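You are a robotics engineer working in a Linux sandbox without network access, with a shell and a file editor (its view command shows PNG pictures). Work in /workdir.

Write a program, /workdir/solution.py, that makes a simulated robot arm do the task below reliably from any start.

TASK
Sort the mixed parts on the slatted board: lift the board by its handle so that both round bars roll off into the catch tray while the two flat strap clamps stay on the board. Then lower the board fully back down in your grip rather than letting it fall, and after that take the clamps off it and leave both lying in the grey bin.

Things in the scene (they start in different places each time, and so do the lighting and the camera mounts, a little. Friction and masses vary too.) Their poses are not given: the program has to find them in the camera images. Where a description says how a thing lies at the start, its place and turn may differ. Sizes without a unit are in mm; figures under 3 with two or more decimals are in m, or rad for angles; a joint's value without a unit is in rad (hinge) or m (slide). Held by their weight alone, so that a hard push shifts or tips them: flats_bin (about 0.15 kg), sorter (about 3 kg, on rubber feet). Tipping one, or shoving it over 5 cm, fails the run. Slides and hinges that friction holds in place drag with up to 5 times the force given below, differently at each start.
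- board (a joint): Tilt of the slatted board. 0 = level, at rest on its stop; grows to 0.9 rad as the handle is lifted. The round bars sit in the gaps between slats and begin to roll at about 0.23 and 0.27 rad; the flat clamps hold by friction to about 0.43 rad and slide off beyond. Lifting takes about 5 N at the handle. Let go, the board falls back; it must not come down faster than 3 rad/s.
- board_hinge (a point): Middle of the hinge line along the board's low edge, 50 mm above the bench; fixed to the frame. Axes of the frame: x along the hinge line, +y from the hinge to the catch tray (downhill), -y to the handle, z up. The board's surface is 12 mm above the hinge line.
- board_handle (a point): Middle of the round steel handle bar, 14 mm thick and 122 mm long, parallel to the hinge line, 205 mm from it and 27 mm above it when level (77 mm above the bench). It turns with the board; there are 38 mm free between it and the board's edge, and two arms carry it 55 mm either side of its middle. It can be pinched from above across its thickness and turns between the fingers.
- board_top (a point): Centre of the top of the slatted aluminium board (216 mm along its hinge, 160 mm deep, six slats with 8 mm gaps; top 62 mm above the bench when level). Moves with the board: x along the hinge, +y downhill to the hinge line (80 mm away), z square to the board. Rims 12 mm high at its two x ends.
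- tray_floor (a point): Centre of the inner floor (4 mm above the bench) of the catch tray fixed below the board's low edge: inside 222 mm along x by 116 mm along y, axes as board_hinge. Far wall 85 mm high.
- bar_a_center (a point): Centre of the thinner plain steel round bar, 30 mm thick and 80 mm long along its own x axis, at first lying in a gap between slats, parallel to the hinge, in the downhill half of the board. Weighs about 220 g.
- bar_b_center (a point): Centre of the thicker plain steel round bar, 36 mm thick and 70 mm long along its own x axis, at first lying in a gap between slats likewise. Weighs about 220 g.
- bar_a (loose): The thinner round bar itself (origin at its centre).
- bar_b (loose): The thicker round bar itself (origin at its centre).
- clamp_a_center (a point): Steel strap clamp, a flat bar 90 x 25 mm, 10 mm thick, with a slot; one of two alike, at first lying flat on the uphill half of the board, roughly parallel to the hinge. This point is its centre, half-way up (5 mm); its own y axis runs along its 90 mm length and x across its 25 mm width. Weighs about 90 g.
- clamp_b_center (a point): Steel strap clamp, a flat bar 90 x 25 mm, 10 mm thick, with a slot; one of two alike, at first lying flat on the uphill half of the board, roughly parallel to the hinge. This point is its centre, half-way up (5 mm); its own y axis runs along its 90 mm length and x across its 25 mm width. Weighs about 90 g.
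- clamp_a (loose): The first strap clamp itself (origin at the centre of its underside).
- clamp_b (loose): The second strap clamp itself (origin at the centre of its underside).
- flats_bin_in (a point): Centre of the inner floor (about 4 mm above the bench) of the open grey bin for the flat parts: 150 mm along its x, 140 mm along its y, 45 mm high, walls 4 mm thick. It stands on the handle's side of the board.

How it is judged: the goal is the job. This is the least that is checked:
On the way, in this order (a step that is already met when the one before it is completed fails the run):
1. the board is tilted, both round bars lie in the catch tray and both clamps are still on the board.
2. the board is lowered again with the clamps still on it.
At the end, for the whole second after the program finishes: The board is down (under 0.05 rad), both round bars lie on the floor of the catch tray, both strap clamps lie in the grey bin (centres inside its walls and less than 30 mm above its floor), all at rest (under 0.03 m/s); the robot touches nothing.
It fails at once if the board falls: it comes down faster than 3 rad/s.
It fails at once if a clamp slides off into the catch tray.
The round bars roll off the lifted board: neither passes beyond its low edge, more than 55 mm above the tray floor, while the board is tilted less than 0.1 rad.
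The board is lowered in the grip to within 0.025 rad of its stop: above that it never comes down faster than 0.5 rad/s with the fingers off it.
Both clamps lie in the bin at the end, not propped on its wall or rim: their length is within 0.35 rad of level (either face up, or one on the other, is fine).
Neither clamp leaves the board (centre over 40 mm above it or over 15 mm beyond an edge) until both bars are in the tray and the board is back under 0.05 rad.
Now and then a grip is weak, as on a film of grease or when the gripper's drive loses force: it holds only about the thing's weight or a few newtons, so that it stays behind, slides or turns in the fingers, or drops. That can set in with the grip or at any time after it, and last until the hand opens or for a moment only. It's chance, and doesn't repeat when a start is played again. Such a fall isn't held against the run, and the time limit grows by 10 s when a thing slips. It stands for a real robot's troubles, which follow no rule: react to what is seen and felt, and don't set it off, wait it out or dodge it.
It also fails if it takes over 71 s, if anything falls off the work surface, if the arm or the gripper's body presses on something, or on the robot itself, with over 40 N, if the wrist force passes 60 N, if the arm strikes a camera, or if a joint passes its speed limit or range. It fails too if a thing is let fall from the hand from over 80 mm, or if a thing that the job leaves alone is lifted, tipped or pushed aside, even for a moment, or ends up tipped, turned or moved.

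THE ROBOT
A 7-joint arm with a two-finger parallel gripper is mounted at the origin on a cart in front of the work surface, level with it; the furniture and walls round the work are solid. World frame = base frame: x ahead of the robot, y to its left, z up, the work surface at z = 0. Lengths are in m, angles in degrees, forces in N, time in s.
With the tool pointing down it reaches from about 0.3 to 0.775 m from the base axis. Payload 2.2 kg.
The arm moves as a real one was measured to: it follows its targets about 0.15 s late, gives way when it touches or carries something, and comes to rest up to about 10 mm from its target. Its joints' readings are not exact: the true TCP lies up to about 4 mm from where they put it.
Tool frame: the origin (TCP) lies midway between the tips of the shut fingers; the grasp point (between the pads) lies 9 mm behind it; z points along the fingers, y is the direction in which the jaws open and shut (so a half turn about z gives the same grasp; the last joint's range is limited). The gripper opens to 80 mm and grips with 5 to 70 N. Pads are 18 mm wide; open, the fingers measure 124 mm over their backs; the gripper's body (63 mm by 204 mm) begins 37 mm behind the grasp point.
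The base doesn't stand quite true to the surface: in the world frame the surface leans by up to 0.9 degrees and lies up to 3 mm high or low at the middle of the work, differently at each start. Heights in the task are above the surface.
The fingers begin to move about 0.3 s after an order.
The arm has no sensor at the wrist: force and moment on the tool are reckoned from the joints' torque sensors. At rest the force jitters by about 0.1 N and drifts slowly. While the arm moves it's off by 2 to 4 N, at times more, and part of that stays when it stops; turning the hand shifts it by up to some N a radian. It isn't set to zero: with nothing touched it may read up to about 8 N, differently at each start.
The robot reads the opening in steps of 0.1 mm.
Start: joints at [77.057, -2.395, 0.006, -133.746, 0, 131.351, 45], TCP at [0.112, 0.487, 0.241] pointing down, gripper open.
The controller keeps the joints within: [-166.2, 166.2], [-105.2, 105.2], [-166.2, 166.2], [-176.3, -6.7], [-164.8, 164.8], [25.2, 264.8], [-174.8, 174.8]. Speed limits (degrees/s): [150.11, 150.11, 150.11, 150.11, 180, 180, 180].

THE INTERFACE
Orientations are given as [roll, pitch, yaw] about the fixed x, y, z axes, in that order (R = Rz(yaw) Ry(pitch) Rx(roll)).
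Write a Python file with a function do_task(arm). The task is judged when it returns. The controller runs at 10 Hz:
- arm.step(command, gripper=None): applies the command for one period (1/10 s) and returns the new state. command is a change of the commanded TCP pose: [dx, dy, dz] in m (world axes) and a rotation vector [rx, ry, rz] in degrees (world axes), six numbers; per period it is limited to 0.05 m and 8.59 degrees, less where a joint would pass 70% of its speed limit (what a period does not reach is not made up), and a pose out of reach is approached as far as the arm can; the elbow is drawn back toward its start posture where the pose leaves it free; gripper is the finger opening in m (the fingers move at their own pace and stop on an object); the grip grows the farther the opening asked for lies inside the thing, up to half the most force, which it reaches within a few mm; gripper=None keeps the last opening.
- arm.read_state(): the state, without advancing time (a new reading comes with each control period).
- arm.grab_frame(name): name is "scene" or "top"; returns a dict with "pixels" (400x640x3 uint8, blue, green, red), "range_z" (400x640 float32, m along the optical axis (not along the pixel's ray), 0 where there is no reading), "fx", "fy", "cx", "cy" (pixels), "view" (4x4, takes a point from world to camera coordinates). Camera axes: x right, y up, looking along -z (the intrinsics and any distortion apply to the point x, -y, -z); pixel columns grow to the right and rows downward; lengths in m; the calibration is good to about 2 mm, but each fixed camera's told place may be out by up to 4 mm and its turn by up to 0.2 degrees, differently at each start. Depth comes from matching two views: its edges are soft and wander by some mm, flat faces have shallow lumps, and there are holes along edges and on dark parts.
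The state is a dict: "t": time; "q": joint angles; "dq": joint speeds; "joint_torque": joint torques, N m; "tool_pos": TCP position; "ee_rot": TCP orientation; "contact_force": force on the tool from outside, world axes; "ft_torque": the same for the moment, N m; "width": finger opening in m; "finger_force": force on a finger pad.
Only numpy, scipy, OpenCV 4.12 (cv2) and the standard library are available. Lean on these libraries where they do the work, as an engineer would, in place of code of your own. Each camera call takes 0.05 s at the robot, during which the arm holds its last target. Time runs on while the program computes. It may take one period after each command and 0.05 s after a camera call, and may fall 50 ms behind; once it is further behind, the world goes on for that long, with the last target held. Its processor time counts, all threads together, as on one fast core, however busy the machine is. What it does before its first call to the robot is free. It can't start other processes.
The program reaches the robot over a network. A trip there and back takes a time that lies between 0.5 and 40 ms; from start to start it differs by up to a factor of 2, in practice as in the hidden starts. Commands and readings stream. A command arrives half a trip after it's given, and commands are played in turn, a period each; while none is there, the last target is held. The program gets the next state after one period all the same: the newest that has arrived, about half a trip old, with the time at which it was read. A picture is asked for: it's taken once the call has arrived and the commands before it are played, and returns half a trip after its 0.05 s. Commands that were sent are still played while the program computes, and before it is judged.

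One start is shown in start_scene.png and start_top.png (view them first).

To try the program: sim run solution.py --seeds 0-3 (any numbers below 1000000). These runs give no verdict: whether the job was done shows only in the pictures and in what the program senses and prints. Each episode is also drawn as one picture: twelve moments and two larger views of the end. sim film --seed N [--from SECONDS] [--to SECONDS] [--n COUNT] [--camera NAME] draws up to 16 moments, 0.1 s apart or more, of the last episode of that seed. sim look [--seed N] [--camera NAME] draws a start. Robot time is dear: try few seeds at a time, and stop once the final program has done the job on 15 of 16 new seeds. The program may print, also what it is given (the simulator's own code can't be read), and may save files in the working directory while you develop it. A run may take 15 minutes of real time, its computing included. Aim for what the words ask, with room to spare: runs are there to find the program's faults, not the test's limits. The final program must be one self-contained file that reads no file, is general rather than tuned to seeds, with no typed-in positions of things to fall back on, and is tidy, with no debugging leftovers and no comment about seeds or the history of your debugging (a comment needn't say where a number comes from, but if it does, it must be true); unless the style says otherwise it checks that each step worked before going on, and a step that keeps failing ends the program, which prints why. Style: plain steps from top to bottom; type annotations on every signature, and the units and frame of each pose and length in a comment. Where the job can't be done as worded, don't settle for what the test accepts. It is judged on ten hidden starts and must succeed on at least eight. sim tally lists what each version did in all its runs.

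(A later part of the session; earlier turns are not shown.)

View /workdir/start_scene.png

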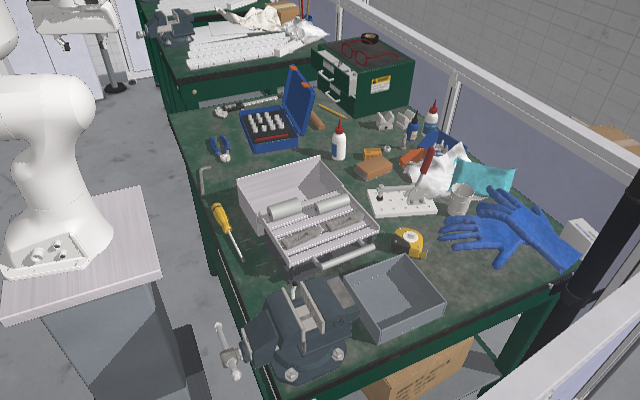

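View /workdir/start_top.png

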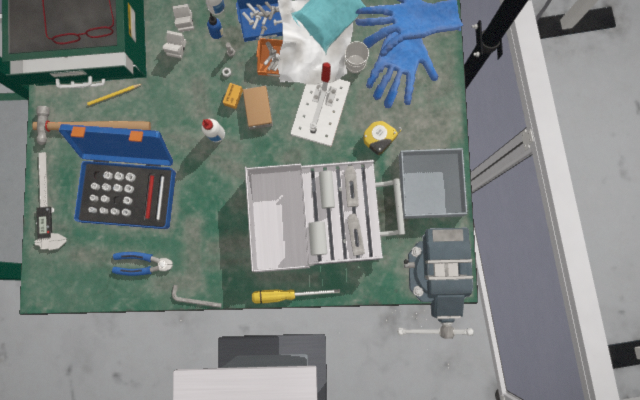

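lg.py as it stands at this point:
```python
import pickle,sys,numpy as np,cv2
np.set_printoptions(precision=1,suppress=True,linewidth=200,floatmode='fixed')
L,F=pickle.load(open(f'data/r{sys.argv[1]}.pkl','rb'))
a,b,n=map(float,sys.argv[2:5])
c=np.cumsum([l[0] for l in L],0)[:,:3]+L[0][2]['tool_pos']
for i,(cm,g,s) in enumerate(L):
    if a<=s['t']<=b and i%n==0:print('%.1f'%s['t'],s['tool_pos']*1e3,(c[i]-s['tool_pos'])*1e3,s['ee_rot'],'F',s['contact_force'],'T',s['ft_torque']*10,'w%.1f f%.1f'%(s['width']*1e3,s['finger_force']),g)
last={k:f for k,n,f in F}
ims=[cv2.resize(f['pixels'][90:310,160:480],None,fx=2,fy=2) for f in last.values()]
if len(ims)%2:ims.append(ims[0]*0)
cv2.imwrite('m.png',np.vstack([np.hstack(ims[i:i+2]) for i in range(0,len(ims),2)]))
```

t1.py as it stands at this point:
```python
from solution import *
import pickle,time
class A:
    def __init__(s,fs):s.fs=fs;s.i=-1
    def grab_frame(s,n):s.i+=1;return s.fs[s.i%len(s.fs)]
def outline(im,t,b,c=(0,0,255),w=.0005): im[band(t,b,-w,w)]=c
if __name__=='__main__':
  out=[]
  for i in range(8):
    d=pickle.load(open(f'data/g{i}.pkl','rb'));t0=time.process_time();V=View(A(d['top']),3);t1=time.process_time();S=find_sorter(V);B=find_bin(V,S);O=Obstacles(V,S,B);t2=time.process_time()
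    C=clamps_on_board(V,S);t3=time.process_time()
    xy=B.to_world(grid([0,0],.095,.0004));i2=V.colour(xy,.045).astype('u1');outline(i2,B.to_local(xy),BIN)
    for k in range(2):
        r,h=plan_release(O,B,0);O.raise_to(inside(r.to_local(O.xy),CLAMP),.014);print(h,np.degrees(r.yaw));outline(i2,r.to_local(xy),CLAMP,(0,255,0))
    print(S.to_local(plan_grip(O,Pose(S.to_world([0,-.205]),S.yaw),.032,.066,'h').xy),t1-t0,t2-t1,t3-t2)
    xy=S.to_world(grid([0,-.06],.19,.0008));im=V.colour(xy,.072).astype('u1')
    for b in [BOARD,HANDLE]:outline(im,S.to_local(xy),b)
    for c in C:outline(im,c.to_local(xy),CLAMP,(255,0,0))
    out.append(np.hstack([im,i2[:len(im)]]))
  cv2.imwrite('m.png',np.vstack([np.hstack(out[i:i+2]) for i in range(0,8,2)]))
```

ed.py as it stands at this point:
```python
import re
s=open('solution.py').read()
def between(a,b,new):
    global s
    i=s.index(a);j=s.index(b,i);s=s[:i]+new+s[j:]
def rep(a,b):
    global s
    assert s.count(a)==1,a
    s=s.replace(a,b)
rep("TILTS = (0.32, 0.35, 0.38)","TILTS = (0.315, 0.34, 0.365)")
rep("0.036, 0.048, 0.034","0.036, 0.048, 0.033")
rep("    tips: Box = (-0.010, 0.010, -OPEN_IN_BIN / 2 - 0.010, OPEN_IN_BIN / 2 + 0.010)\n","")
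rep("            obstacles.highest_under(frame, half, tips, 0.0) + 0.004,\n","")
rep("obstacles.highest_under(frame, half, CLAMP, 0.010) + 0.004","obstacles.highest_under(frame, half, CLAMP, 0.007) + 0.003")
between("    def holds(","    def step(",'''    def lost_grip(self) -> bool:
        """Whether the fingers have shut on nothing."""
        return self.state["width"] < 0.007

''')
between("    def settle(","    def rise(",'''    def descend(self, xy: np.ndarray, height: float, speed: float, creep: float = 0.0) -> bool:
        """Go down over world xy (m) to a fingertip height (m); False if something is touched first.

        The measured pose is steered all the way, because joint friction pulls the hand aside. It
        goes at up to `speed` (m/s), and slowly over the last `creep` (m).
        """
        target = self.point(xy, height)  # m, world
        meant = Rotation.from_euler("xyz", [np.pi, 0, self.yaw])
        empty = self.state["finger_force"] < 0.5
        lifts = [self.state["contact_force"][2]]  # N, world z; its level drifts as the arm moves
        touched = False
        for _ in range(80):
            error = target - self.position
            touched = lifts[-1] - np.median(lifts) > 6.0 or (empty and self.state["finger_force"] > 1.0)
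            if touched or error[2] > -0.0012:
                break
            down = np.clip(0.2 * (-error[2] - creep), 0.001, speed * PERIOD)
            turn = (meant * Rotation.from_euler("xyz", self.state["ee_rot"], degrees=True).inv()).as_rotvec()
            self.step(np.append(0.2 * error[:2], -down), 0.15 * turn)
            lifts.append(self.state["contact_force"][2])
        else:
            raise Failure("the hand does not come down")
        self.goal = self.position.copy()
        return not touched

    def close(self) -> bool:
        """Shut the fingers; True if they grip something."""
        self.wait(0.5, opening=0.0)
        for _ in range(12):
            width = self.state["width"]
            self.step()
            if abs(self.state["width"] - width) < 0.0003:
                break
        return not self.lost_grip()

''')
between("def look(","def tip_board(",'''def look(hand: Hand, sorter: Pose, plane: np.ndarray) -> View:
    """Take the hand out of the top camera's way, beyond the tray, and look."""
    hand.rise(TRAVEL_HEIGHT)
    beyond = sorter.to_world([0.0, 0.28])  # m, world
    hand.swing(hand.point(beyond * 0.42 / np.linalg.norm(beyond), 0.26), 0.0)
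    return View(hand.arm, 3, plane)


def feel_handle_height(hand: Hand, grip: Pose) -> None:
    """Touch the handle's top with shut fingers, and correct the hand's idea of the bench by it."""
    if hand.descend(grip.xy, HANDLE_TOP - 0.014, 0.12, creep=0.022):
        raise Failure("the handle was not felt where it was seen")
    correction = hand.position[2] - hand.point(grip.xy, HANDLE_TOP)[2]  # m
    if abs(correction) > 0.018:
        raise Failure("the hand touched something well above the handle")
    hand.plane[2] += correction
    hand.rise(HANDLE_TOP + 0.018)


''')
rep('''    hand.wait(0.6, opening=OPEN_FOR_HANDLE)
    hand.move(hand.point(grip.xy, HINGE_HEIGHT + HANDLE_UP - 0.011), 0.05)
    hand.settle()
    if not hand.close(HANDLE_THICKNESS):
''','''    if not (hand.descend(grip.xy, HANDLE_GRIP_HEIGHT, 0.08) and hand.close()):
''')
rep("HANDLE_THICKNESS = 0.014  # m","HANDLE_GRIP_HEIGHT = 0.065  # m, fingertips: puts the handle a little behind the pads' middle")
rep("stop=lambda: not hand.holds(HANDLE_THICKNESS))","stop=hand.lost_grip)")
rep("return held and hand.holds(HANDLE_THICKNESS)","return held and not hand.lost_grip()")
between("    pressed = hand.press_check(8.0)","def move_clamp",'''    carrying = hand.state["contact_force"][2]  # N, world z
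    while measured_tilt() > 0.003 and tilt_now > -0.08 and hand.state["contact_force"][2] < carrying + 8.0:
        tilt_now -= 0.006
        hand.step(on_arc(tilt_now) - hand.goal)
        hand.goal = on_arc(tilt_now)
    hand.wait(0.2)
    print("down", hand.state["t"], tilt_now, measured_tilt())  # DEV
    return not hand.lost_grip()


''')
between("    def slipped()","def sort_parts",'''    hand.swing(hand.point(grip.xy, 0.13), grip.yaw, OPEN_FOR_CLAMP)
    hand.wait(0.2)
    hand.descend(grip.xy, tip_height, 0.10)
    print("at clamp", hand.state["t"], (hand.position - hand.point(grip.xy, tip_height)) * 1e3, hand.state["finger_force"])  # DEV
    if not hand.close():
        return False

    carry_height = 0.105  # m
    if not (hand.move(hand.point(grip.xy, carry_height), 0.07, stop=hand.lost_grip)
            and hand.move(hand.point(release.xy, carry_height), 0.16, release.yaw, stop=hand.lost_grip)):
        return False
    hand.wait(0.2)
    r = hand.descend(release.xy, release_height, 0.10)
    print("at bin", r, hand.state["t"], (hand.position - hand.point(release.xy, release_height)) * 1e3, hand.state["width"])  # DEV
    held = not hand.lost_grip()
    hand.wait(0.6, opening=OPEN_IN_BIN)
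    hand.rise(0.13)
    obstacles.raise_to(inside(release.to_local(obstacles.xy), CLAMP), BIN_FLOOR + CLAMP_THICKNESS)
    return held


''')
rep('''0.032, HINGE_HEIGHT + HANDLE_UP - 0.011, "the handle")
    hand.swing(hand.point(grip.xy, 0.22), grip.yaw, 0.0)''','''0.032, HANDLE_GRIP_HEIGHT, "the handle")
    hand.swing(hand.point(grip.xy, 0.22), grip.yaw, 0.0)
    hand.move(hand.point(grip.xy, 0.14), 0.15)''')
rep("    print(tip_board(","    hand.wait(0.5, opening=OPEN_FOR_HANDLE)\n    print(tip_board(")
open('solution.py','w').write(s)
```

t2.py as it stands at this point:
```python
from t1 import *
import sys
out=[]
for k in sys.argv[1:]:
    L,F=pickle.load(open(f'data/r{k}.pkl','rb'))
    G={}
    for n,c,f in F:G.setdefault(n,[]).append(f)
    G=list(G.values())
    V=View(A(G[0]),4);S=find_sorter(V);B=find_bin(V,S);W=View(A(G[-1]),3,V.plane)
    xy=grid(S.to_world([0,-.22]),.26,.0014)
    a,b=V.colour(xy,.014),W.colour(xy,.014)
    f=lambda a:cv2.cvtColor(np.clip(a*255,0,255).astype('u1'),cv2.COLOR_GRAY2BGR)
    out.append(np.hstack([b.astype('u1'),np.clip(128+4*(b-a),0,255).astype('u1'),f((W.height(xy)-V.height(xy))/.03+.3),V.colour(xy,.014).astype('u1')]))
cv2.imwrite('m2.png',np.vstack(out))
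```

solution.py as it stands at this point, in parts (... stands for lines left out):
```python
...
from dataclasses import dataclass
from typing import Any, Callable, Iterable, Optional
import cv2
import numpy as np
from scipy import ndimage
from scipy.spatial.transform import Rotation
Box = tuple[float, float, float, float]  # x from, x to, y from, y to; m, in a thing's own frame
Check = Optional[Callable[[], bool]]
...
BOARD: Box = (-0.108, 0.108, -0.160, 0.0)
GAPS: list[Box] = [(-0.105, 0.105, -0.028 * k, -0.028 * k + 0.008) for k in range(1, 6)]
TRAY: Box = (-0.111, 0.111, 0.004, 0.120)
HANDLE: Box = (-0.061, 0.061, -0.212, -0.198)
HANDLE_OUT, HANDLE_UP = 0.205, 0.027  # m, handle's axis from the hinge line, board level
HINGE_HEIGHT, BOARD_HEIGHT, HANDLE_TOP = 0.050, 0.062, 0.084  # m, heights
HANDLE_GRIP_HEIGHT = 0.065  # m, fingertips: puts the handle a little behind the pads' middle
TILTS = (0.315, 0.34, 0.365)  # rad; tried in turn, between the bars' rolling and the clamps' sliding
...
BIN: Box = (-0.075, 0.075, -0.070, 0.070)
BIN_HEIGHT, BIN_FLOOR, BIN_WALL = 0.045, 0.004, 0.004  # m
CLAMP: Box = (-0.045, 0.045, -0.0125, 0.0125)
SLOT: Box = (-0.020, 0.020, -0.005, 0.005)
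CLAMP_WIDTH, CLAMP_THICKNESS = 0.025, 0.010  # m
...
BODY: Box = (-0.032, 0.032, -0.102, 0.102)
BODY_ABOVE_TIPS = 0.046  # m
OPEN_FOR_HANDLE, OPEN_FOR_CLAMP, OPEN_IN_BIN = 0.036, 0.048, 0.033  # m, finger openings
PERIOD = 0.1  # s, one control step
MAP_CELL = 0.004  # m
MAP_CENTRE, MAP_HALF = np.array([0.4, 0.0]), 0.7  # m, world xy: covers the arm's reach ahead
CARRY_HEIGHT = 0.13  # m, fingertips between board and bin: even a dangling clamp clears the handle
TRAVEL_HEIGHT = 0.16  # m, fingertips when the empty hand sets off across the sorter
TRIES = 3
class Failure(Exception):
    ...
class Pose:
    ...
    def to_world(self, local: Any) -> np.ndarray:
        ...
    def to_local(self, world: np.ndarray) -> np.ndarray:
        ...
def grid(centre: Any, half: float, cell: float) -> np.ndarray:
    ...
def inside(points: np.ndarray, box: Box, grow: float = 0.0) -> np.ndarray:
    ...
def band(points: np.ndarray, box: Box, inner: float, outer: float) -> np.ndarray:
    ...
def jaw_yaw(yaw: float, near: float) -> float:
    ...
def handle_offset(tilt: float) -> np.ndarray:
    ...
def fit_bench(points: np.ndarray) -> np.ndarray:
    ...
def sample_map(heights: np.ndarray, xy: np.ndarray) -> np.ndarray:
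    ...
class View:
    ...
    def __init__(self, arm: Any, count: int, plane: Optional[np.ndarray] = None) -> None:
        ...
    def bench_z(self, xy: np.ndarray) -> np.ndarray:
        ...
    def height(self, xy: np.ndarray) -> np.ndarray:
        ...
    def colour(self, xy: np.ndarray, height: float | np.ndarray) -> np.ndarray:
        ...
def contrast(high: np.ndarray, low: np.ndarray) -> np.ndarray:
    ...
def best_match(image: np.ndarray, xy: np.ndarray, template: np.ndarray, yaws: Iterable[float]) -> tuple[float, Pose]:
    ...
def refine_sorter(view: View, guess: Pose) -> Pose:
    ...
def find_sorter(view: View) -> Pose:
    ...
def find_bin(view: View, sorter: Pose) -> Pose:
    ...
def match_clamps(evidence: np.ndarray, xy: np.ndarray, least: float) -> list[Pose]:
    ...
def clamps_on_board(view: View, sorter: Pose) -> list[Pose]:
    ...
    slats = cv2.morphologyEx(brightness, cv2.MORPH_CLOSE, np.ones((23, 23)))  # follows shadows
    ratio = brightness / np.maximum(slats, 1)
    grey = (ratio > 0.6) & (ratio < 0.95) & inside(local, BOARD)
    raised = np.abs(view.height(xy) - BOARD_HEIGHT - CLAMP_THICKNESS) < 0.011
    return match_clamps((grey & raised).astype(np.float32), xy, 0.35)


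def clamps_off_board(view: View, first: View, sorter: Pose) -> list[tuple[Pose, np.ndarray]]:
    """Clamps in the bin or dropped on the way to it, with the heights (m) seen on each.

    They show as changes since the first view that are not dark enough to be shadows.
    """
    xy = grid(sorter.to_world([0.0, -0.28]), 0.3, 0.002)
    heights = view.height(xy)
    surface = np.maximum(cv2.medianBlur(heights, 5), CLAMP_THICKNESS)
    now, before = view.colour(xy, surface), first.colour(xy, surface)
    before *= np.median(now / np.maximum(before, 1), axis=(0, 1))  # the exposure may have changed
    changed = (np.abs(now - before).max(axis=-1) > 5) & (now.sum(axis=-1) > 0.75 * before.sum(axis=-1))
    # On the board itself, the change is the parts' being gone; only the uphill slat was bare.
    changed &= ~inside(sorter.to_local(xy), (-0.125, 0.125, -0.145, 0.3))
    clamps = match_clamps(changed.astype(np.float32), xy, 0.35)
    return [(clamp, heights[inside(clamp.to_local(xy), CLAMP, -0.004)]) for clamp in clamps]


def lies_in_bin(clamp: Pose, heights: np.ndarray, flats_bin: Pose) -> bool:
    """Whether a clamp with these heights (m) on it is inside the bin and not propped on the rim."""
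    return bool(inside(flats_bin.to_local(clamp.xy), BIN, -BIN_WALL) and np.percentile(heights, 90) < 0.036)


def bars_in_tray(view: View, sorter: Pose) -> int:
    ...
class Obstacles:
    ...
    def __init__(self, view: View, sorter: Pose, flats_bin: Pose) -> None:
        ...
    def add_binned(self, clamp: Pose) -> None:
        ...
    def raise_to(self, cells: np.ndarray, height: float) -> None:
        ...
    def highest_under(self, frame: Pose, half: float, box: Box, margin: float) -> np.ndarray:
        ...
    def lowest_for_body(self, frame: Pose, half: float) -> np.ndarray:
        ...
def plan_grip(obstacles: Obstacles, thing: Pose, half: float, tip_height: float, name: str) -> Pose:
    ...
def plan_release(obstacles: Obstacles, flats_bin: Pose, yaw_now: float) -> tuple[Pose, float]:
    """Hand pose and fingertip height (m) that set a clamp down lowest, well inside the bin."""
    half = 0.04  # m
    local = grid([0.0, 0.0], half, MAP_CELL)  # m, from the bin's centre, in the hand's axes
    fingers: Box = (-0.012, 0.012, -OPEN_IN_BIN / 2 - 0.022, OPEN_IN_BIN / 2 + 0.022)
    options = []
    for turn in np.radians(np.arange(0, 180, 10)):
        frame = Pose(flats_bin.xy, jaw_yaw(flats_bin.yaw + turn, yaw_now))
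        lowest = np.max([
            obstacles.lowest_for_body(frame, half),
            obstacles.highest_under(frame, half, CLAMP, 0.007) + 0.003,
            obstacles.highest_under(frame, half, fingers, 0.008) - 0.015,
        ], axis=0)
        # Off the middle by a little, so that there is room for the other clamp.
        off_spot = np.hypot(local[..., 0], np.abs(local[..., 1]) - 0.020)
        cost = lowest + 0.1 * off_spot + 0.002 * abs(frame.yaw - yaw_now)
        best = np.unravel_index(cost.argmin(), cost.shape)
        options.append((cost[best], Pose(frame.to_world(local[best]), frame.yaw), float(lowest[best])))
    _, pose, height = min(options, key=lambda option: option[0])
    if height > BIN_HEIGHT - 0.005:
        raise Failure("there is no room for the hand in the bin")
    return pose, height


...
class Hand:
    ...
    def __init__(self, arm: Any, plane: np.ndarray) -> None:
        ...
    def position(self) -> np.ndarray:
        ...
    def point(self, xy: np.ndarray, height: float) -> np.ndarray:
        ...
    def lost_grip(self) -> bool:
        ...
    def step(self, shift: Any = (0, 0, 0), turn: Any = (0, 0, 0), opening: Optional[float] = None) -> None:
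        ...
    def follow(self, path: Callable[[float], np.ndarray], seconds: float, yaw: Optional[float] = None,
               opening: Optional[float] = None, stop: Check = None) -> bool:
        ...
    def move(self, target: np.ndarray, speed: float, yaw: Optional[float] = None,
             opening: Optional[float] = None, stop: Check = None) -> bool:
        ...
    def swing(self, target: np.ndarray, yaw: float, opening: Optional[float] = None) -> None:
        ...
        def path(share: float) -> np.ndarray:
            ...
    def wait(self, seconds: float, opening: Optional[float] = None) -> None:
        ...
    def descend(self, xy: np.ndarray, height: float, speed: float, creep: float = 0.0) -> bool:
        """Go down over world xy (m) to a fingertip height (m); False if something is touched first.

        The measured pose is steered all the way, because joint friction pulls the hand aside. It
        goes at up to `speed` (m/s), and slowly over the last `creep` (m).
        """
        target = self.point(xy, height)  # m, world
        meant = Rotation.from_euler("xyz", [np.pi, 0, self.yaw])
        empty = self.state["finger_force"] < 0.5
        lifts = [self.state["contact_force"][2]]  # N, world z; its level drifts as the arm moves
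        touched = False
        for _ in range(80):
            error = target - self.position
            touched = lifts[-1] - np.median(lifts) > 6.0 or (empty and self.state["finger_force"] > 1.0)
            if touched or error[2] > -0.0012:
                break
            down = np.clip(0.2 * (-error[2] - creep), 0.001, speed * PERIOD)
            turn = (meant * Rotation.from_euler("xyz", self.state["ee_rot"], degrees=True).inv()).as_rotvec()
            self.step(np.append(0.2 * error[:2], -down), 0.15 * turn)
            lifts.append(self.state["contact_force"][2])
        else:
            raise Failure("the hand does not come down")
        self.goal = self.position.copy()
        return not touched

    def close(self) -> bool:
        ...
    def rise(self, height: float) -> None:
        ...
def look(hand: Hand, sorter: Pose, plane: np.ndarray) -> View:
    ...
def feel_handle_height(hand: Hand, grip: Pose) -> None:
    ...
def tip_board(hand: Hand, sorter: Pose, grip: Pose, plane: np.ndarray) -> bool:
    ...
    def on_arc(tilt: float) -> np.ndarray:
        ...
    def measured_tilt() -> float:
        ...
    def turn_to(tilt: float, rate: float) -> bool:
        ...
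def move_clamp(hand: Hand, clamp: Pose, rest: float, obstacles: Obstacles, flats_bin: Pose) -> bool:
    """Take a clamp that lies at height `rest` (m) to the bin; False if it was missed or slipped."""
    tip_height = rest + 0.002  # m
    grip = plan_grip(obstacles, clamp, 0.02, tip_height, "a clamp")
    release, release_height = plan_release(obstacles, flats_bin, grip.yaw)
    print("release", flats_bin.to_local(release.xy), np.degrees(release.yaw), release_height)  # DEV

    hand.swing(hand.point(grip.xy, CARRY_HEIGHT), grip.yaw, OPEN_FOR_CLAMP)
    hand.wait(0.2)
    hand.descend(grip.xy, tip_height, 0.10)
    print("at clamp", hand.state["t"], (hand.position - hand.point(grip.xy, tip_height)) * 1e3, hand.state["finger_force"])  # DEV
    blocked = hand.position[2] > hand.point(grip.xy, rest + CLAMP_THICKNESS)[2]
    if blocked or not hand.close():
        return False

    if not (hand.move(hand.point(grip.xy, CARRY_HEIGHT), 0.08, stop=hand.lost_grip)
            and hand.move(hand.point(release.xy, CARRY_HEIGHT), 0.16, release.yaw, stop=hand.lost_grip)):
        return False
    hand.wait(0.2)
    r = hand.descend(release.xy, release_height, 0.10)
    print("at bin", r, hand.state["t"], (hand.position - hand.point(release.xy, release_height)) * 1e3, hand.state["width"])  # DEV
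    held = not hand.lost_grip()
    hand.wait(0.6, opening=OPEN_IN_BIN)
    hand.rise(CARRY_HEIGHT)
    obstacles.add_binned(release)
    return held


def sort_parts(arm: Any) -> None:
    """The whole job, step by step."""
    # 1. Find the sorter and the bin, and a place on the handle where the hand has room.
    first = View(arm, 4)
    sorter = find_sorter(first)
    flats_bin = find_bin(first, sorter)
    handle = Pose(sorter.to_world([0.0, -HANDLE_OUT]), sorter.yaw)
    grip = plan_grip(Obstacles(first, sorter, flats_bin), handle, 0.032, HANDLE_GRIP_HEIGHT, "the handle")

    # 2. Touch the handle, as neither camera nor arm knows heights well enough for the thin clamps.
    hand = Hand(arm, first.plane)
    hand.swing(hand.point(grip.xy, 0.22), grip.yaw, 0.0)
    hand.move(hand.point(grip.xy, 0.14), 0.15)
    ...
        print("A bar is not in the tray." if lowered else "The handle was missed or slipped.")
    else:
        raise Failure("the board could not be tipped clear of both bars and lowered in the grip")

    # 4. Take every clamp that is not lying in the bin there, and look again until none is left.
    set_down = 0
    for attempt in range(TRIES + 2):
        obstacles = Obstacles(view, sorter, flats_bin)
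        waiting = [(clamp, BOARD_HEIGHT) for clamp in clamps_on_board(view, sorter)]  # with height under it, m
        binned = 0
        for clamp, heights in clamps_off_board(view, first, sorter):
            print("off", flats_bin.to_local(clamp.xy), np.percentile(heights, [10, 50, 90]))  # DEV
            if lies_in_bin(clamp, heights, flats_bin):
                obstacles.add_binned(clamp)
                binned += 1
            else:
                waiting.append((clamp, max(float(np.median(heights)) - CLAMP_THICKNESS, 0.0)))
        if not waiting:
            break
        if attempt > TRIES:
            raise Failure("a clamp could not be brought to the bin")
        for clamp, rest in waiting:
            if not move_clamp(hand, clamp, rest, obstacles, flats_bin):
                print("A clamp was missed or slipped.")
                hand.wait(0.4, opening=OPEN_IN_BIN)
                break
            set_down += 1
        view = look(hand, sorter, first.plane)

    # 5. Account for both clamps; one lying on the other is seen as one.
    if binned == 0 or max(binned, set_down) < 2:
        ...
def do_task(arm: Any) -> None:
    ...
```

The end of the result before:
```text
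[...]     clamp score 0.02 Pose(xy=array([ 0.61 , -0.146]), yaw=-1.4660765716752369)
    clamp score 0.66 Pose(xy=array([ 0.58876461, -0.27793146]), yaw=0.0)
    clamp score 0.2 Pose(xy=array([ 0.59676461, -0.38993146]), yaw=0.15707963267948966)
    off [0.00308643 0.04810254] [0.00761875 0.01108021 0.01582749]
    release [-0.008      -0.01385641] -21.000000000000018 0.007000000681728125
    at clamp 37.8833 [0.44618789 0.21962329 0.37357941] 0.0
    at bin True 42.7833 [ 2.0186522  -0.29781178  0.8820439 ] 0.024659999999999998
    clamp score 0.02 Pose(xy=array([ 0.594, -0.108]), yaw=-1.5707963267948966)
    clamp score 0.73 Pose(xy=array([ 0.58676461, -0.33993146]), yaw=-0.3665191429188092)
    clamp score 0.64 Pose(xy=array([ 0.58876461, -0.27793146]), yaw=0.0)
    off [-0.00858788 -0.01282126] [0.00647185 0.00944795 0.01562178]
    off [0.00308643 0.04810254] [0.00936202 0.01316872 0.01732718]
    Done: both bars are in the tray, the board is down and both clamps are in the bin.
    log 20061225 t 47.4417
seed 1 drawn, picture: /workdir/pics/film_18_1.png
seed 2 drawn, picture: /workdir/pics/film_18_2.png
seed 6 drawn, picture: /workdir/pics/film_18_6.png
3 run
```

```bash
cd /workdir; ls -t data | head -5; python3 lg.py 17798029 26.5 31 2 | cut -c1-150;  python3 lg.py 17798029 46 49 2 | cut -c1-150; cp m.png m1.png; python3 lg.py 17349638 42.5 46 1 | cut -c1-150
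```

View /workdir/pics/film_18_1.png

```text
r20061225.pkl
r17349638.pkl
r19587984.pkl
r16488901.pkl
r17366014.pkl
26.5 [ 544.3 -221.8  106.1] [ 11.3 -36.7  -4.5] [179.0  -2.2  12.3] F [-4.4 -2.9 -3.5] T [ 0.2  4.3 -3.1] w24.7 f35.0 None
26.7 [ 550.2 -266.9  105.8] [ 13.5 -39.8  -4.4] [178.7  -2.0  12.9] F [-4.2 -2.5 -2.1] T [-0.1  2.6 -2.3] w24.7 f35.0 None
26.9 [ 557.4 -315.1  105.4] [ 14.2 -38.1  -4.1] [178.4  -1.8  13.7] F [-4.0 -4.0 -3.3] T [-0.2  3.7 -3.3] w24.7 f35.0 None
27.1 [ 564.4 -360.0  105.1] [ 13.7 -31.8  -4.0] [178.4  -1.6  14.4] F [-2.9 -5.9 -2.8] T [-0.9  3.0 -4.8] w24.7 f35.0 None
27.3 [ 570.7 -396.0  104.0] [ 11.7 -21.3  -3.0] [178.4  -1.4  15.0] F [-4.1 -3.8 -3.8] T [-1.0  4.0 -2.9] w24.7 f35.0 None
27.5 [ 576.0 -418.5  102.3] [ 7.9 -7.7 -1.4] [178.6  -1.2  15.5] F [-4.3 -4.8 -3.3] T [-1.3  3.7 -3.6] w24.7 f35.0 None
27.7 [ 579.7 -425.3  100.7] [ 4.2 -0.8  0.3] [178.7  -1.0  15.7] F [-3.6 -3.9 -1.6] T [-0.8  1.8 -3.1] w24.7 f35.0 None
27.9 [ 580.6 -424.1   98.1] [  2.5  -1.9 -17.1] [179.0  -0.9  15.8] F [-3.2 -2.9 -1.5] T [-0.4  2.3 -2.6] w24.7 f35.0 None
28.1 [ 576.2 -421.3   78.2] [  6.4  -5.4 -17.2] [-179.8   -0.0   15.8] F [-2.5 -3.8 -2.2] T [-0.9  2.0 -3.4] w24.7 f35.0 None
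28.3 [ 574.3 -420.8   57.2] [  9.4  -7.3 -16.2] [-179.0    0.6   15.9] F [-2.6 -4.0 -2.5] T [-1.2  1.8 -3.3] w24.7 f35.0 None
28.5 [ 575.5 -422.1   38.4] [  9.8  -7.5 -15.6] [-178.9    0.6   15.9] F [-3.6 -4.6 -1.7] T [-1.5  1.5 -3.8] w24.7 f35.0 None
28.7 [ 577.3 -423.5   20.8] [ 9.0 -7.1 -8.4] [-179.2    0.4   15.9] F [-3.9 -3.6 -4.2] T [-1.0  3.6 -3.2] w24.7 f35.0 None
28.9 [ 579.2 -425.0   11.7] [ 7.3 -6.0 -3.6] [-179.5    0.1   15.9] F [-2.7 -3.0 -4.1] T [-0.9  3.2 -2.6] w24.7 f35.0 None
29.1 [ 580.1 -425.8    9.1] [ 5.9 -5.1 -3.0] [-179.6   -0.0   15.9] F [-1.9 -2.0 -3.6] T [-0.5  2.8 -2.0] w24.7 f35.0 None
29.3 [ 580.3 -425.8    7.7] [ 5.4 -4.9 -2.6] [-179.7   -0.1   15.9] F [-3.0 -2.1 -3.0] T [-0.7  2.6 -1.8] w24.7 f35.0 0.033
29.5 [ 580.3 -425.7    6.6] [ 5.4 -4.9 -1.5] [-179.7   -0.2   15.9] F [-2.9 -2.5 -2.8] T [-0.8  2.4 -1.9] w24.7 f35.0 0.033
29.7 [ 580.7 -426.0    7.0] [ 5.0 -4.7 -1.8] [-179.8   -0.3   15.9] F [-2.8 -3.0 -1.8] T [-0.7  2.4 -2.5] w32.6 f0.0 0.033
29.9 [ 580.8 -425.9    7.0] [ 4.9 -4.7  1.8] [-179.8   -0.3   15.9] F [-3.0 -3.1 -2.2] T [-0.8  2.5 -2.8] w33.0 f0.0 None
30.1 [ 583.6 -428.0   10.5] [ 2.1 -2.7 25.1] [179.9  -0.6  15.9] F [-5.2 -3.6 -1.9] T [-0.6  2.8 -2.9] w33.0 f0.0 None
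30.3 [ 592.1 -434.4   35.8] [-6.4  3.7 40.8] [178.5  -1.7  15.9] F [-5.5 -3.1 -3.3] T [-0.6  3.7 -2.5] w33.0 f0.0 None
30.5 [ 596.2 -437.3   82.3] [-10.5   6.6  30.4] [178.2  -2.1  15.9] F [-2.4 -3.1 -1.4] T [-0.4  2.6 -2.4] w33.0 f0.0 None
30.7 [ 594.1 -435.4  117.8] [-8.5  4.8  9.2] [178.6  -2.0  15.9] F [-3.7 -2.7 -0.9] T [-0.2  3.1 -2.4] w33.0 f0.0 None
30.9 [ 591.1 -431.5  125.7] [-13.4  24.1   1.5] [179.0  -1.8  15.9] F [-2.1 -4.9 -1.4] T [-1.8  2.4 -3.6] w33.0 f0.0 0.048
42.6 [ 552.9 -197.2   71.1] [ 7.6 -4.7 -6.0] [-179.6   -0.3    0.3] F [ 2.0 -5.9 -0.7] T [-18.4  -6.6   3.2] w48.0 f0.0 None
42.7 [ 553.7 -197.0   67.9] [ 7.7 -5.1 -4.2] [-179.8   -0.3    0.2] F [ 1.3 -5.4  0.2] T [-15.6  -3.4   3.8] w48.0 f0.0 None
42.8 [ 554.8 -197.2   66.6] [ 7.2 -5.1 -3.9] [-179.9   -0.4    0.1] F [ 2.5 -5.3 -0.1] T [-16.2  -7.4   1.9] w48.0 f0.0 None
42.9 [ 555.8 -197.5   66.0] [ 6.7 -5.0 -4.3] [-179.9   -0.4    0.1] F [ 2.0 -5.3 -1.3] T [-18.3  -7.7   2.7] w48.0 f0.0 None
43.0 [ 556.5 -197.8   65.3] [ 6.2 -4.8 -4.6] [-180.0   -0.3    0.0] F [ 2.7 -5.1 -1.7] T [-18.7 -10.0   1.3] w48.0 f0.0 None
43.1 [ 556.8 -198.0   64.3] [ 5.9 -4.6 -3.6] [180.0  -0.3   0.0] F [ 2.5 -5.4 -1.2] T [-18.0  -8.6   2.1] w48.0 f0.0 0.0
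43.2 [ 557.0 -198.1   63.4] [ 5.7 -4.4 -2.7] [180.0  -0.2   0.0] F [ 2.3 -5.3 -2.1] T [-19.4  -9.2   2.3] w48.0 f0.0 0.0
43.3 [ 557.2 -198.3   63.1] [ 5.5 -4.3 -2.3] [179.9  -0.2   0.0] F [ 2.6 -5.6 -1.8] T [-19.8 -10.1   1.9] w48.0 f0.0 0.0
43.4 [ 557.4 -198.4   63.1] [ 5.3 -4.2 -2.4] [179.9  -0.2   0.0] F [ 2.6 -5.5 -2.0] T [-19.9 -10.2   1.9] w44.0 f0.0 0.0
43.5 [ 557.5 -198.5   63.2] [ 5.2 -4.1 -2.5] [179.9  -0.2   0.0] F [ 2.6 -5.3 -1.8] T [-19.4 -10.1   1.8] w34.8 f0.0 0.0
43.6 [ 557.4 -198.5   63.2] [ 5.2 -4.1 -2.5] [179.9  -0.2   0.0] F [ 2.5 -5.4 -1.8] T [-19.9  -9.8   1.3] w24.9 f8.5 None
43.7 [ 557.4 -198.5   63.2] [ 5.2 -4.1 -2.5] [179.8  -0.2   0.1] F [ 2.2 -5.3 -1.6] T [-19.3  -9.1   2.0] w24.7 f35.0 None
43.8 [ 557.5 -198.5   63.2] [ 5.2 -4.0 -0.5] [179.8  -0.2   0.1] F [ 2.3 -5.2 -1.9] T [-19.1  -9.5   1.8] w24.8 f14.7 None
43.9 [ 557.6 -198.6   63.3] [ 5.2 -4.0  5.0] [179.8  -0.2   0.1] F [ 2.1 -5.3 -2.4] T [-19.5  -8.9   2.3] w24.9 f7.0 None
44.0 [ 558.6 -198.9   64.1] [ 4.2 -3.7 12.9] [179.7  -0.3   0.1] F [ 2.7 -5.5 -2.9] T [-20.5 -11.3   1.3] w24.9 f7.0 None
44.1 [ 561.6 -200.0   66.6] [ 1.3 -2.6 20.9] [179.6  -0.7   0.1] F [ 2.9 -6.0 -3.7] T [-22.5 -11.8   1.6] w24.9 f7.0 None
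44.2 [ 565.4 -201.4   72.7] [-2.4 -1.3 26.1] [179.4  -1.3   0.1] F [ 3.4 -6.6 -2.5] T [-22.4 -11.5   1.7] w24.2 f6.8 None
44.3 [ 568.5 -202.4   83.1] [-5.4 -0.3 26.3] [179.1  -1.9   0.1] F [ 4.8 -6.1 -0.4] T [-18.5 -14.3  -1.3] w5.5 f0.0 None
44.4 [ 569.9 -203.0   96.0] [-6.8  0.2 13.4] [179.0  -2.1   0.1] F [ 3.6 -5.0 -0.7] T [-16.2 -11.5  -0.8] w0.7 f0.0 0.033
44.5 [ 570.0 -203.1  106.6] [-7.0  0.4  2.8] [179.0  -2.0   0.1] F [ 2.8 -6.3  1.5] T [-18.9  -8.2   2.0] w0.4 f0.0 0.033
44.6 [ 569.1 -202.8  109.4] [-6.1  0.1 -0.0] [179.0  -1.9   0.1] F [ 2.7 -6.0  0.9] T [-18.1  -8.2   1.5] w0.4 f0.0 0.033
44.7 [ 567.3 -202.3  107.8] [-4.2 -0.4  1.6] [179.1  -1.7   0.1] F [ 3.4 -5.3 -1.8] T [-19.2 -12.5  -0.1] w4.5 f0.0 0.033
44.8 [ 566.3 -202.0  106.9] [-3.2 -0.7  9.2] [179.1  -1.5   0.1] F [ 3.9 -6.2 -1.8] T [-21.8 -14.3  -0.3] w13.7 f0.0 None
44.9 [ 566.4 -202.1  107.4] [-3.3 -0.6 25.1] [179.1  -1.6   0.1] F [ 3.7 -6.1 -2.4] T [-21.4 -13.5   0.1] w23.6 f0.0 None
45.0 [ 567.8 -202.6  112.8] [-4.8 -0.1 36.1] [179.0  -1.8   0.1] F [ 2.7 -4.9 -3.8] T [-18.4 -10.8   0.2] w31.5 f0.0 None
45.1 [ 570.0 -203.5  127.5] [-6.9  0.8 28.1] [178.8  -2.0   0.1] F [ 2.4 -4.4 -2.4] T [-16.0  -7.8   1.2] w32.9 f0.0 None
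45.2 [ 570.4 -203.7  145.6] [-7.6  5.2 11.1] [178.7  -2.1   0.1] F [ 3.1 -4.6  1.0] T [-13.9  -9.8  -0.4] w33.0 f0.0 None
45.3 [ 569.4 -202.4  156.6] [-7.5 16.3  2.9] [178.7  -2.0   0.2] F [ 3.9 -5.3 -0.7] T [-19.1 -14.1  -1.4] w33.0 f0.0 None
45.4 [ 568.3 -196.7  157.9] [-8.6 30.3  6.5] [178.8  -1.7   0.3] F [ 2.8 -7.4 -1.1] T [-23.2 -10.6   1.8] w33.0 f0.0 None
45.5 [ 568.1 -182.7  155.7] [-12.3  42.6  15.1] [179.0  -1.3   0.4] F [ 2.5 -6.7 -0.8] T [-17.9  -7.9   1.3] w33.0 f0.0 None
45.6 [ 568.9 -159.4  157.2] [-19.6  50.3  21.4] [179.2  -1.2   0.6] F [ 5.2 -5.8 -1.8] T [-17.4 -16.1  -2.7] w33.0 f0.0 None
45.7 [ 567.8 -128.7  163.7] [-27.9  53.8  24.0] [179.5  -1.2   0.7] F [ 4.7 -6.2 -0.1] T [-16.9 -12.1  -0.5] w33.0 f0.0 None
45.8 [562.2 -93.7 173.2] [-35.0  54.2  24.1] [179.7  -1.1   0.8] F [ 5.4 -7.6 -1.5] T [-24.8 -16.7   0.3] w33.0 f0.0 None
45.9 [552.0 -56.9 183.9] [-40.3  52.1  23.6] [179.9  -0.9   0.9] F [ 3.9 -3.7 -0.1] T [-11.1 -10.4  -1.5] w33.0 f0.0 None
46.0 [537.9 -20.3 194.5] [-43.9  48.0  23.1] [179.8  -0.7   1.0] F [ 3.9 -5.3 -1.3] T [-18.9 -12.9   0.3] w33.0 f0.0 None
```

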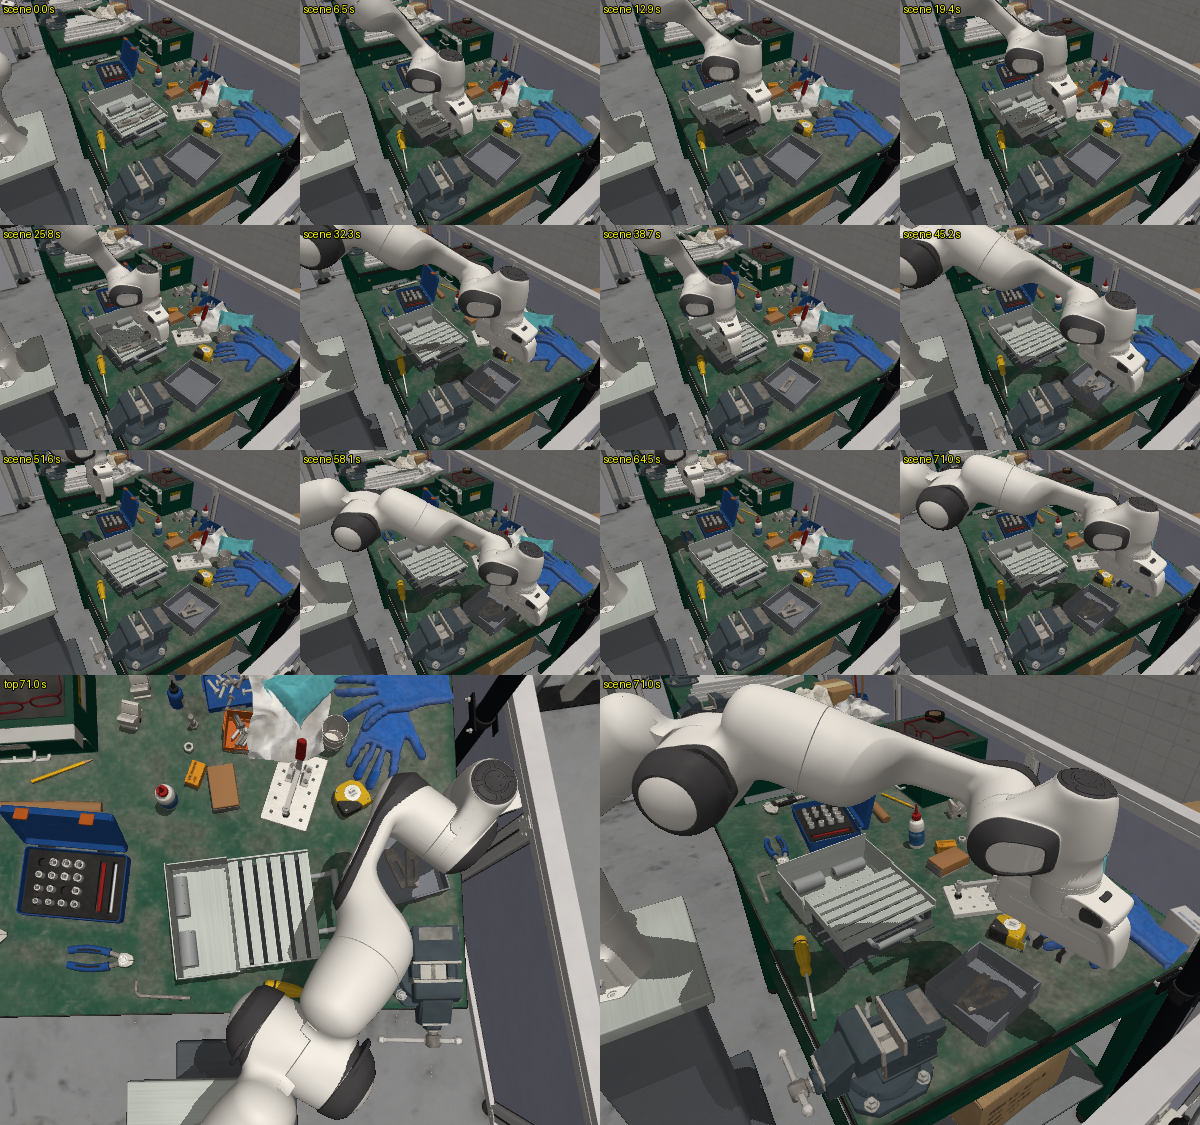

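```bash
cd /workdir; cat > ed3.py <<'E'
exec(open('ed.py').read().split('rep("TILTS')[0])
between("def clamps_off_board(","def lies_in_bin",'''def mean_colour(view: View, thing: Pose, box: Box, height: float) -> np.ndarray:
    """Typical colour of a box (m, in the thing's frame) at a height (m)."""
    local = grid([0.0, 0.0], 0.08, 0.002)
    return np.median(view.colour(thing.to_world(local), height)[inside(local, box)], axis=0)


class ClampTracker:
    """Finds clamps off the board, as changes since the first view that have the clamps' colour."""

    def __init__(self, first: View, sorter: Pose, flats_bin: Pose) -> None:
        clamps = clamps_on_board(first, sorter)
        if not clamps:
            raise Failure("no clamp is seen on the board")
        rail: Box = (-0.035, 0.035, 0.006, 0.011)  # m, clamp frame: beside the slot
        self.steel = mean_colour(first, clamps[0], rail, BOARD_HEIGHT + CLAMP_THICKNESS)
        self.floor = mean_colour(first, flats_bin, (-0.05, 0.05, -0.05, 0.05), BIN_FLOOR)
        self.first, self.sorter = first, sorter

        # Search the bench along the ways from the board to the bin, but not the board itself.
        self.xy = grid(sorter.to_world([0.0, -0.28]), 0.3, 0.002)  # m, world
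        ways = np.linspace(sorter.to_world([0.0, -0.11]), flats_bin.xy, 8)
        distance = np.min([np.linalg.norm(self.xy - point, axis=-1) for point in ways], axis=0)
        self.searched = ((distance < 0.17) & (first.height(self.xy) > -0.009)
                         & ~inside(sorter.to_local(self.xy), (-0.115, 0.115, -0.145, 0.3)))

    def find(self, view: View) -> list[tuple[Pose, np.ndarray]]:
        """Clamps in the bin or dropped on the way to it, clearest first, with the heights (m) on each."""
        heights = view.height(self.xy)
        surface = np.maximum(cv2.medianBlur(heights, 5), CLAMP_THICKNESS)
        now, before = view.colour(self.xy, surface), self.first.colour(self.xy, surface)
        now /= np.median(now / np.maximum(before, 1), axis=(0, 1))  # the exposure may have changed
        evidence = (self.searched & (np.abs(now - before).max(axis=-1) > 5)
                    & (np.abs(now - self.floor).max(axis=-1) > 5)
                    & (np.abs(now / self.steel - 1).max(axis=-1) < 0.2))
        clamps = match_clamps(evidence.astype(np.float32), self.xy, 0.35)
        return [(clamp, heights[inside(clamp.to_local(self.xy), CLAMP, -0.004)]) for clamp in clamps]


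''')
s=s.replace("mean_colour","typical_colour")
between("        # Off the middle by","        best = np",'''        cost = lowest + 0.1 * np.linalg.norm(local, axis=-1) + 0.002 * abs(frame.yaw - yaw_now)
''')
rep("""            if touched or error[2] > -0.0012:""","""            if touched or error[2] > -0.0012 or (not empty and self.lost_grip()):""")
between("    def rise(","\n\n# ----",'''    def rise(self, height: float, speed: float = 0.15, stop: Check = None) -> bool:
        """Up to a fingertip height (m) at a mean speed (m/s); False if `stop` ended it early.

        When the joints reverse, their friction throws the hand outwards, so the command leans in.
        """
        start = self.goal.copy()
        up = self.point(start[:2], height)[2] - start[2]  # m
        inwards = -0.008 * start[:2] / np.linalg.norm(start[:2])  # m, world
        return self.follow(lambda s: start + np.append(inwards * min(s * abs(up) / 0.02, 1), s * up),
                           max(abs(up) / speed, 0.4), stop=stop)
''')
rep("hand.move(hand.point(grip.xy, CARRY_HEIGHT), 0.08, stop=hand.lost_grip)","hand.rise(CARRY_HEIGHT, 0.08, stop=hand.lost_grip)")
rep("    handle = Pose(sorter.to_world","    tracker = ClampTracker(first, sorter, flats_bin)\n    handle = Pose(sorter.to_world")
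between("        obstacles = Obstacles(view, sorter, flats_bin)","        if not waiting",'''        flats_bin = find_bin(view, sorter)  # a falling clamp can shift it
        obstacles = Obstacles(view, sorter, flats_bin)
        waiting = [(clamp, BOARD_HEIGHT) for clamp in clamps_on_board(view, sorter)]  # with the height under it, m
        binned, astray = 0, []
        for clamp, heights in tracker.find(view):
            print("off", flats_bin.to_local(clamp.xy), np.percentile(heights, [10, 50, 90]))  # DEV
            if lies_in_bin(clamp, heights, flats_bin):
                obstacles.add_binned(clamp)
                binned += 1
            else:
                astray.append((clamp, max(float(np.median(heights)) - CLAMP_THICKNESS, 0.0)))
        waiting += astray[:max(2 - len(waiting) - binned, 0)]
''')
rep("hand.wait(0.4, opening=OPEN_IN_BIN)",'hand.wait(0.4, opening=max(hand.state["width"], OPEN_IN_BIN))')
open('solution.py','w').write(s)
E
python3 ed3.py
cat > t3.py <<'E'
from t1 import *
import sys,solution
out=[]
for k in sys.argv[1:]:
    L,F=pickle.load(open(f'data/r{k}.pkl','rb'))
    G={}
    for n,c,f in F:G.setdefault(n,[]).append(f)
    G=list(G.values());print('==',k)
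    V=View(A(G[0]),4);S=find_sorter(V);B=find_bin(V,S);T=ClampTracker(V,S,B);print(T.steel,T.floor)
    for g in [g for g in G[1:] if len(g)==3]:
        W=View(A(g),3,V.plane);t0=time.process_time();b=find_bin(W,S);C=T.find(W);print('bin',(b.xy-B.xy)*1e3,np.degrees(b.yaw-B.yaw),time.process_time()-t0)
E
python3 t3.py 16974289 17798029 16488901 17214520 17366014 19587984 20061225 17349638 | cut -c1-75
```

```text
== 16974289
clamp score 0.63 Pose(xy=array([ 0.47202754, -0.11369558]), yaw=0.0)
clamp score 0.59 Pose(xy=array([ 0.57802754, -0.13169558]), yaw=-0.26179938
[149.86487 154.01709 155.23633] [162.01172 160.42969 153.625  ]
clamp score 0.07 Pose(xy=array([ 0.63565367, -0.14820481]), yaw=1.413716694
bin [0. 0.] 0.0 0.4071882
clamp score 0.62 Pose(xy=array([ 0.62165367, -0.34420481]), yaw=0.052359877
clamp score 0.68 Pose(xy=array([ 0.63165367, -0.31020481]), yaw=-0.26179938
bin [0. 0.] 0.0 0.45830103000000033
== 17798029
clamp score 0.81 Pose(xy=array([ 0.53397246, -0.16169558]), yaw=0.209439510
clamp score 0.6 Pose(xy=array([ 0.43597246, -0.17369558]), yaw=0.0)
[149.89368 156.7677  158.04944] [158.53345 154.45117 150.45215]
clamp score 0.06 Pose(xy=array([ 0.58487815, -0.20059995]), yaw=0.628318530
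bin [0. 0.] 0.0 0.40229500000000007
clamp score 0.62 Pose(xy=array([ 0.57487815, -0.42259995]), yaw=-0.10471975
clamp score 0.23 Pose(xy=array([ 0.58287815, -0.41859995]), yaw=0.314159265
bin [0. 0.] 0.0 0.4618313999999999
== 16488901
clamp score 0.63 Pose(xy=array([ 0.42002754, -0.13369558]), yaw=0.0)
clamp score 0.49 Pose(xy=array([ 0.52602754, -0.14369558]), yaw=-0.15707963
[166.15845 171.45105 173.37439] [166.5625  166.76562 157.69995]
clamp score 0.05 Pose(xy=array([ 0.55485839, -0.21077482]), yaw=0.680678408
bin [0. 0.] 0.0 0.40553837000000037
clamp score 0.63 Pose(xy=array([ 0.58285839, -0.39277482]), yaw=-0.10471975
clamp score 0.09 Pose(xy=array([ 0.57885839, -0.39477482]), yaw=0.575958653
bin [0. 0.] 0.0 0.4511092400000001
== 17214520
clamp score 0.73 Pose(xy=array([ 0.549, -0.185]), yaw=-0.15707963267948966)
clamp score 0.71 Pose(xy=array([ 0.449, -0.187]), yaw=-0.05235987755982989)
[157.07056 159.06335 160.4873 ] [169.2793  165.01172 161.2976 ]
clamp score 0.04 Pose(xy=array([ 0.61249048, -0.19896954]), yaw=-1.57079632
bin [0. 0.] 0.0 0.3998260499999997
clamp score 0.57 Pose(xy=array([ 0.59249048, -0.38096954]), yaw=-0.47123889
clamp score 0.27 Pose(xy=array([ 0.60449048, -0.37496954]), yaw=-0.31415926
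bin [0. 0.] 0.0 0.45959016999999935
== 17366014
clamp score 0.72 Pose(xy=array([ 0.55497246, -0.22869558]), yaw=0.209439510
clamp score 0.61 Pose(xy=array([ 0.45297246, -0.22669558]), yaw=0.052359877
[169.91992 174.30823 175.26501] [187.03418 183.09497 175.33081]
clamp score 0.06 Pose(xy=array([ 0.57814161, -0.26377482]), yaw=-0.05235987
bin [0. 0.] 0.0 0.40573568000000115
clamp score 0.64 Pose(xy=array([ 0.57014161, -0.41977482]), yaw=-0.57595865
clamp score 0.63 Pose(xy=array([ 0.59014161, -0.39177482]), yaw=-0.52359877
bin [0. 0.] 0.0 0.4642070759999992
== 19587984
clamp score 0.59 Pose(xy=array([ 0.42102754, -0.23069558]), yaw=0.104719755
clamp score 0.58 Pose(xy=array([ 0.52702754, -0.23469558]), yaw=-0.10471975
[155.19055 158.56287 159.83447] [165.73682 162.86133 155.89062]
clamp score 0.06 Pose(xy=array([ 0.55681783, -0.30832254]), yaw=0.680678408
bin [0. 0.] 0.0 0.4132891799999996
clamp score 0.6 Pose(xy=array([ 0.54081783, -0.41832254]), yaw=-0.471238898
clamp score 0.23 Pose(xy=array([ 0.55881783, -0.41432254]), yaw=-0.47123889
bin [0. 0.] 0.0 0.47046103000000095
== 20061225
clamp score 0.75 Pose(xy=array([ 0.45 , -0.144]), yaw=-0.20943951023931956)
clamp score 0.7 Pose(xy=array([ 0.548, -0.148]), yaw=0.05235987755982989)
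[163.25684 164.45325 165.54016] [176.53223 170.10938 162.81543]
clamp score 0.04 Pose(xy=array([ 0.58876461, -0.21793146]), yaw=0.785398163
bin [0. 0.] 0.0 0.404324729999999
clamp score 0.7 Pose(xy=array([ 0.58876461, -0.27793146]), yaw=0.0)
clamp score 0.11 Pose(xy=array([ 0.60076461, -0.25193146]), yaw=0.104719755
bin [0. 0.] 0.0 0.4467401399999993
clamp score 0.74 Pose(xy=array([ 0.59076461, -0.34193146]), yaw=-0.36651914
clamp score 0.68 Pose(xy=array([ 0.58876461, -0.27793146]), yaw=0.0)
bin [0. 0.] 0.0 0.4638849399999998
== 17349638
clamp score 0.78 Pose(xy=array([ 0.459, -0.192]), yaw=-0.10471975511965978)
clamp score 0.75 Pose(xy=array([ 0.555, -0.2  ]), yaw=0.0)
[172.85791 177.99927 181.81567] [173.72852 167.21631 166.24219]
clamp score 0.01 Pose(xy=array([ 0.59253281, -0.25972591]), yaw=-0.20943951
bin [0. 0.] 0.0 0.4058508200000013
clamp score 0.05 Pose(xy=array([ 0.57653281, -0.26172591]), yaw=0.209439510
bin [0. 0.] 0.0 0.3951126000000009
clamp score 0.74 Pose(xy=array([ 0.54253281, -0.44172591]), yaw=-0.10471975
clamp score 0.05 Pose(xy=array([ 0.54853281, -0.43372591]), yaw=-0.10471975
bin [0. 0.] 0.0 0.4583132600000006
clamp score 0.78 Pose(xy=array([ 0.54253281, -0.44172591]), yaw=-0.10471975
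clamp score 0.08 Pose(xy=array([ 0.55653281, -0.42972591]), yaw=-0.31415926
bin [0. 0.] 0.0 0.46428774999999867
```

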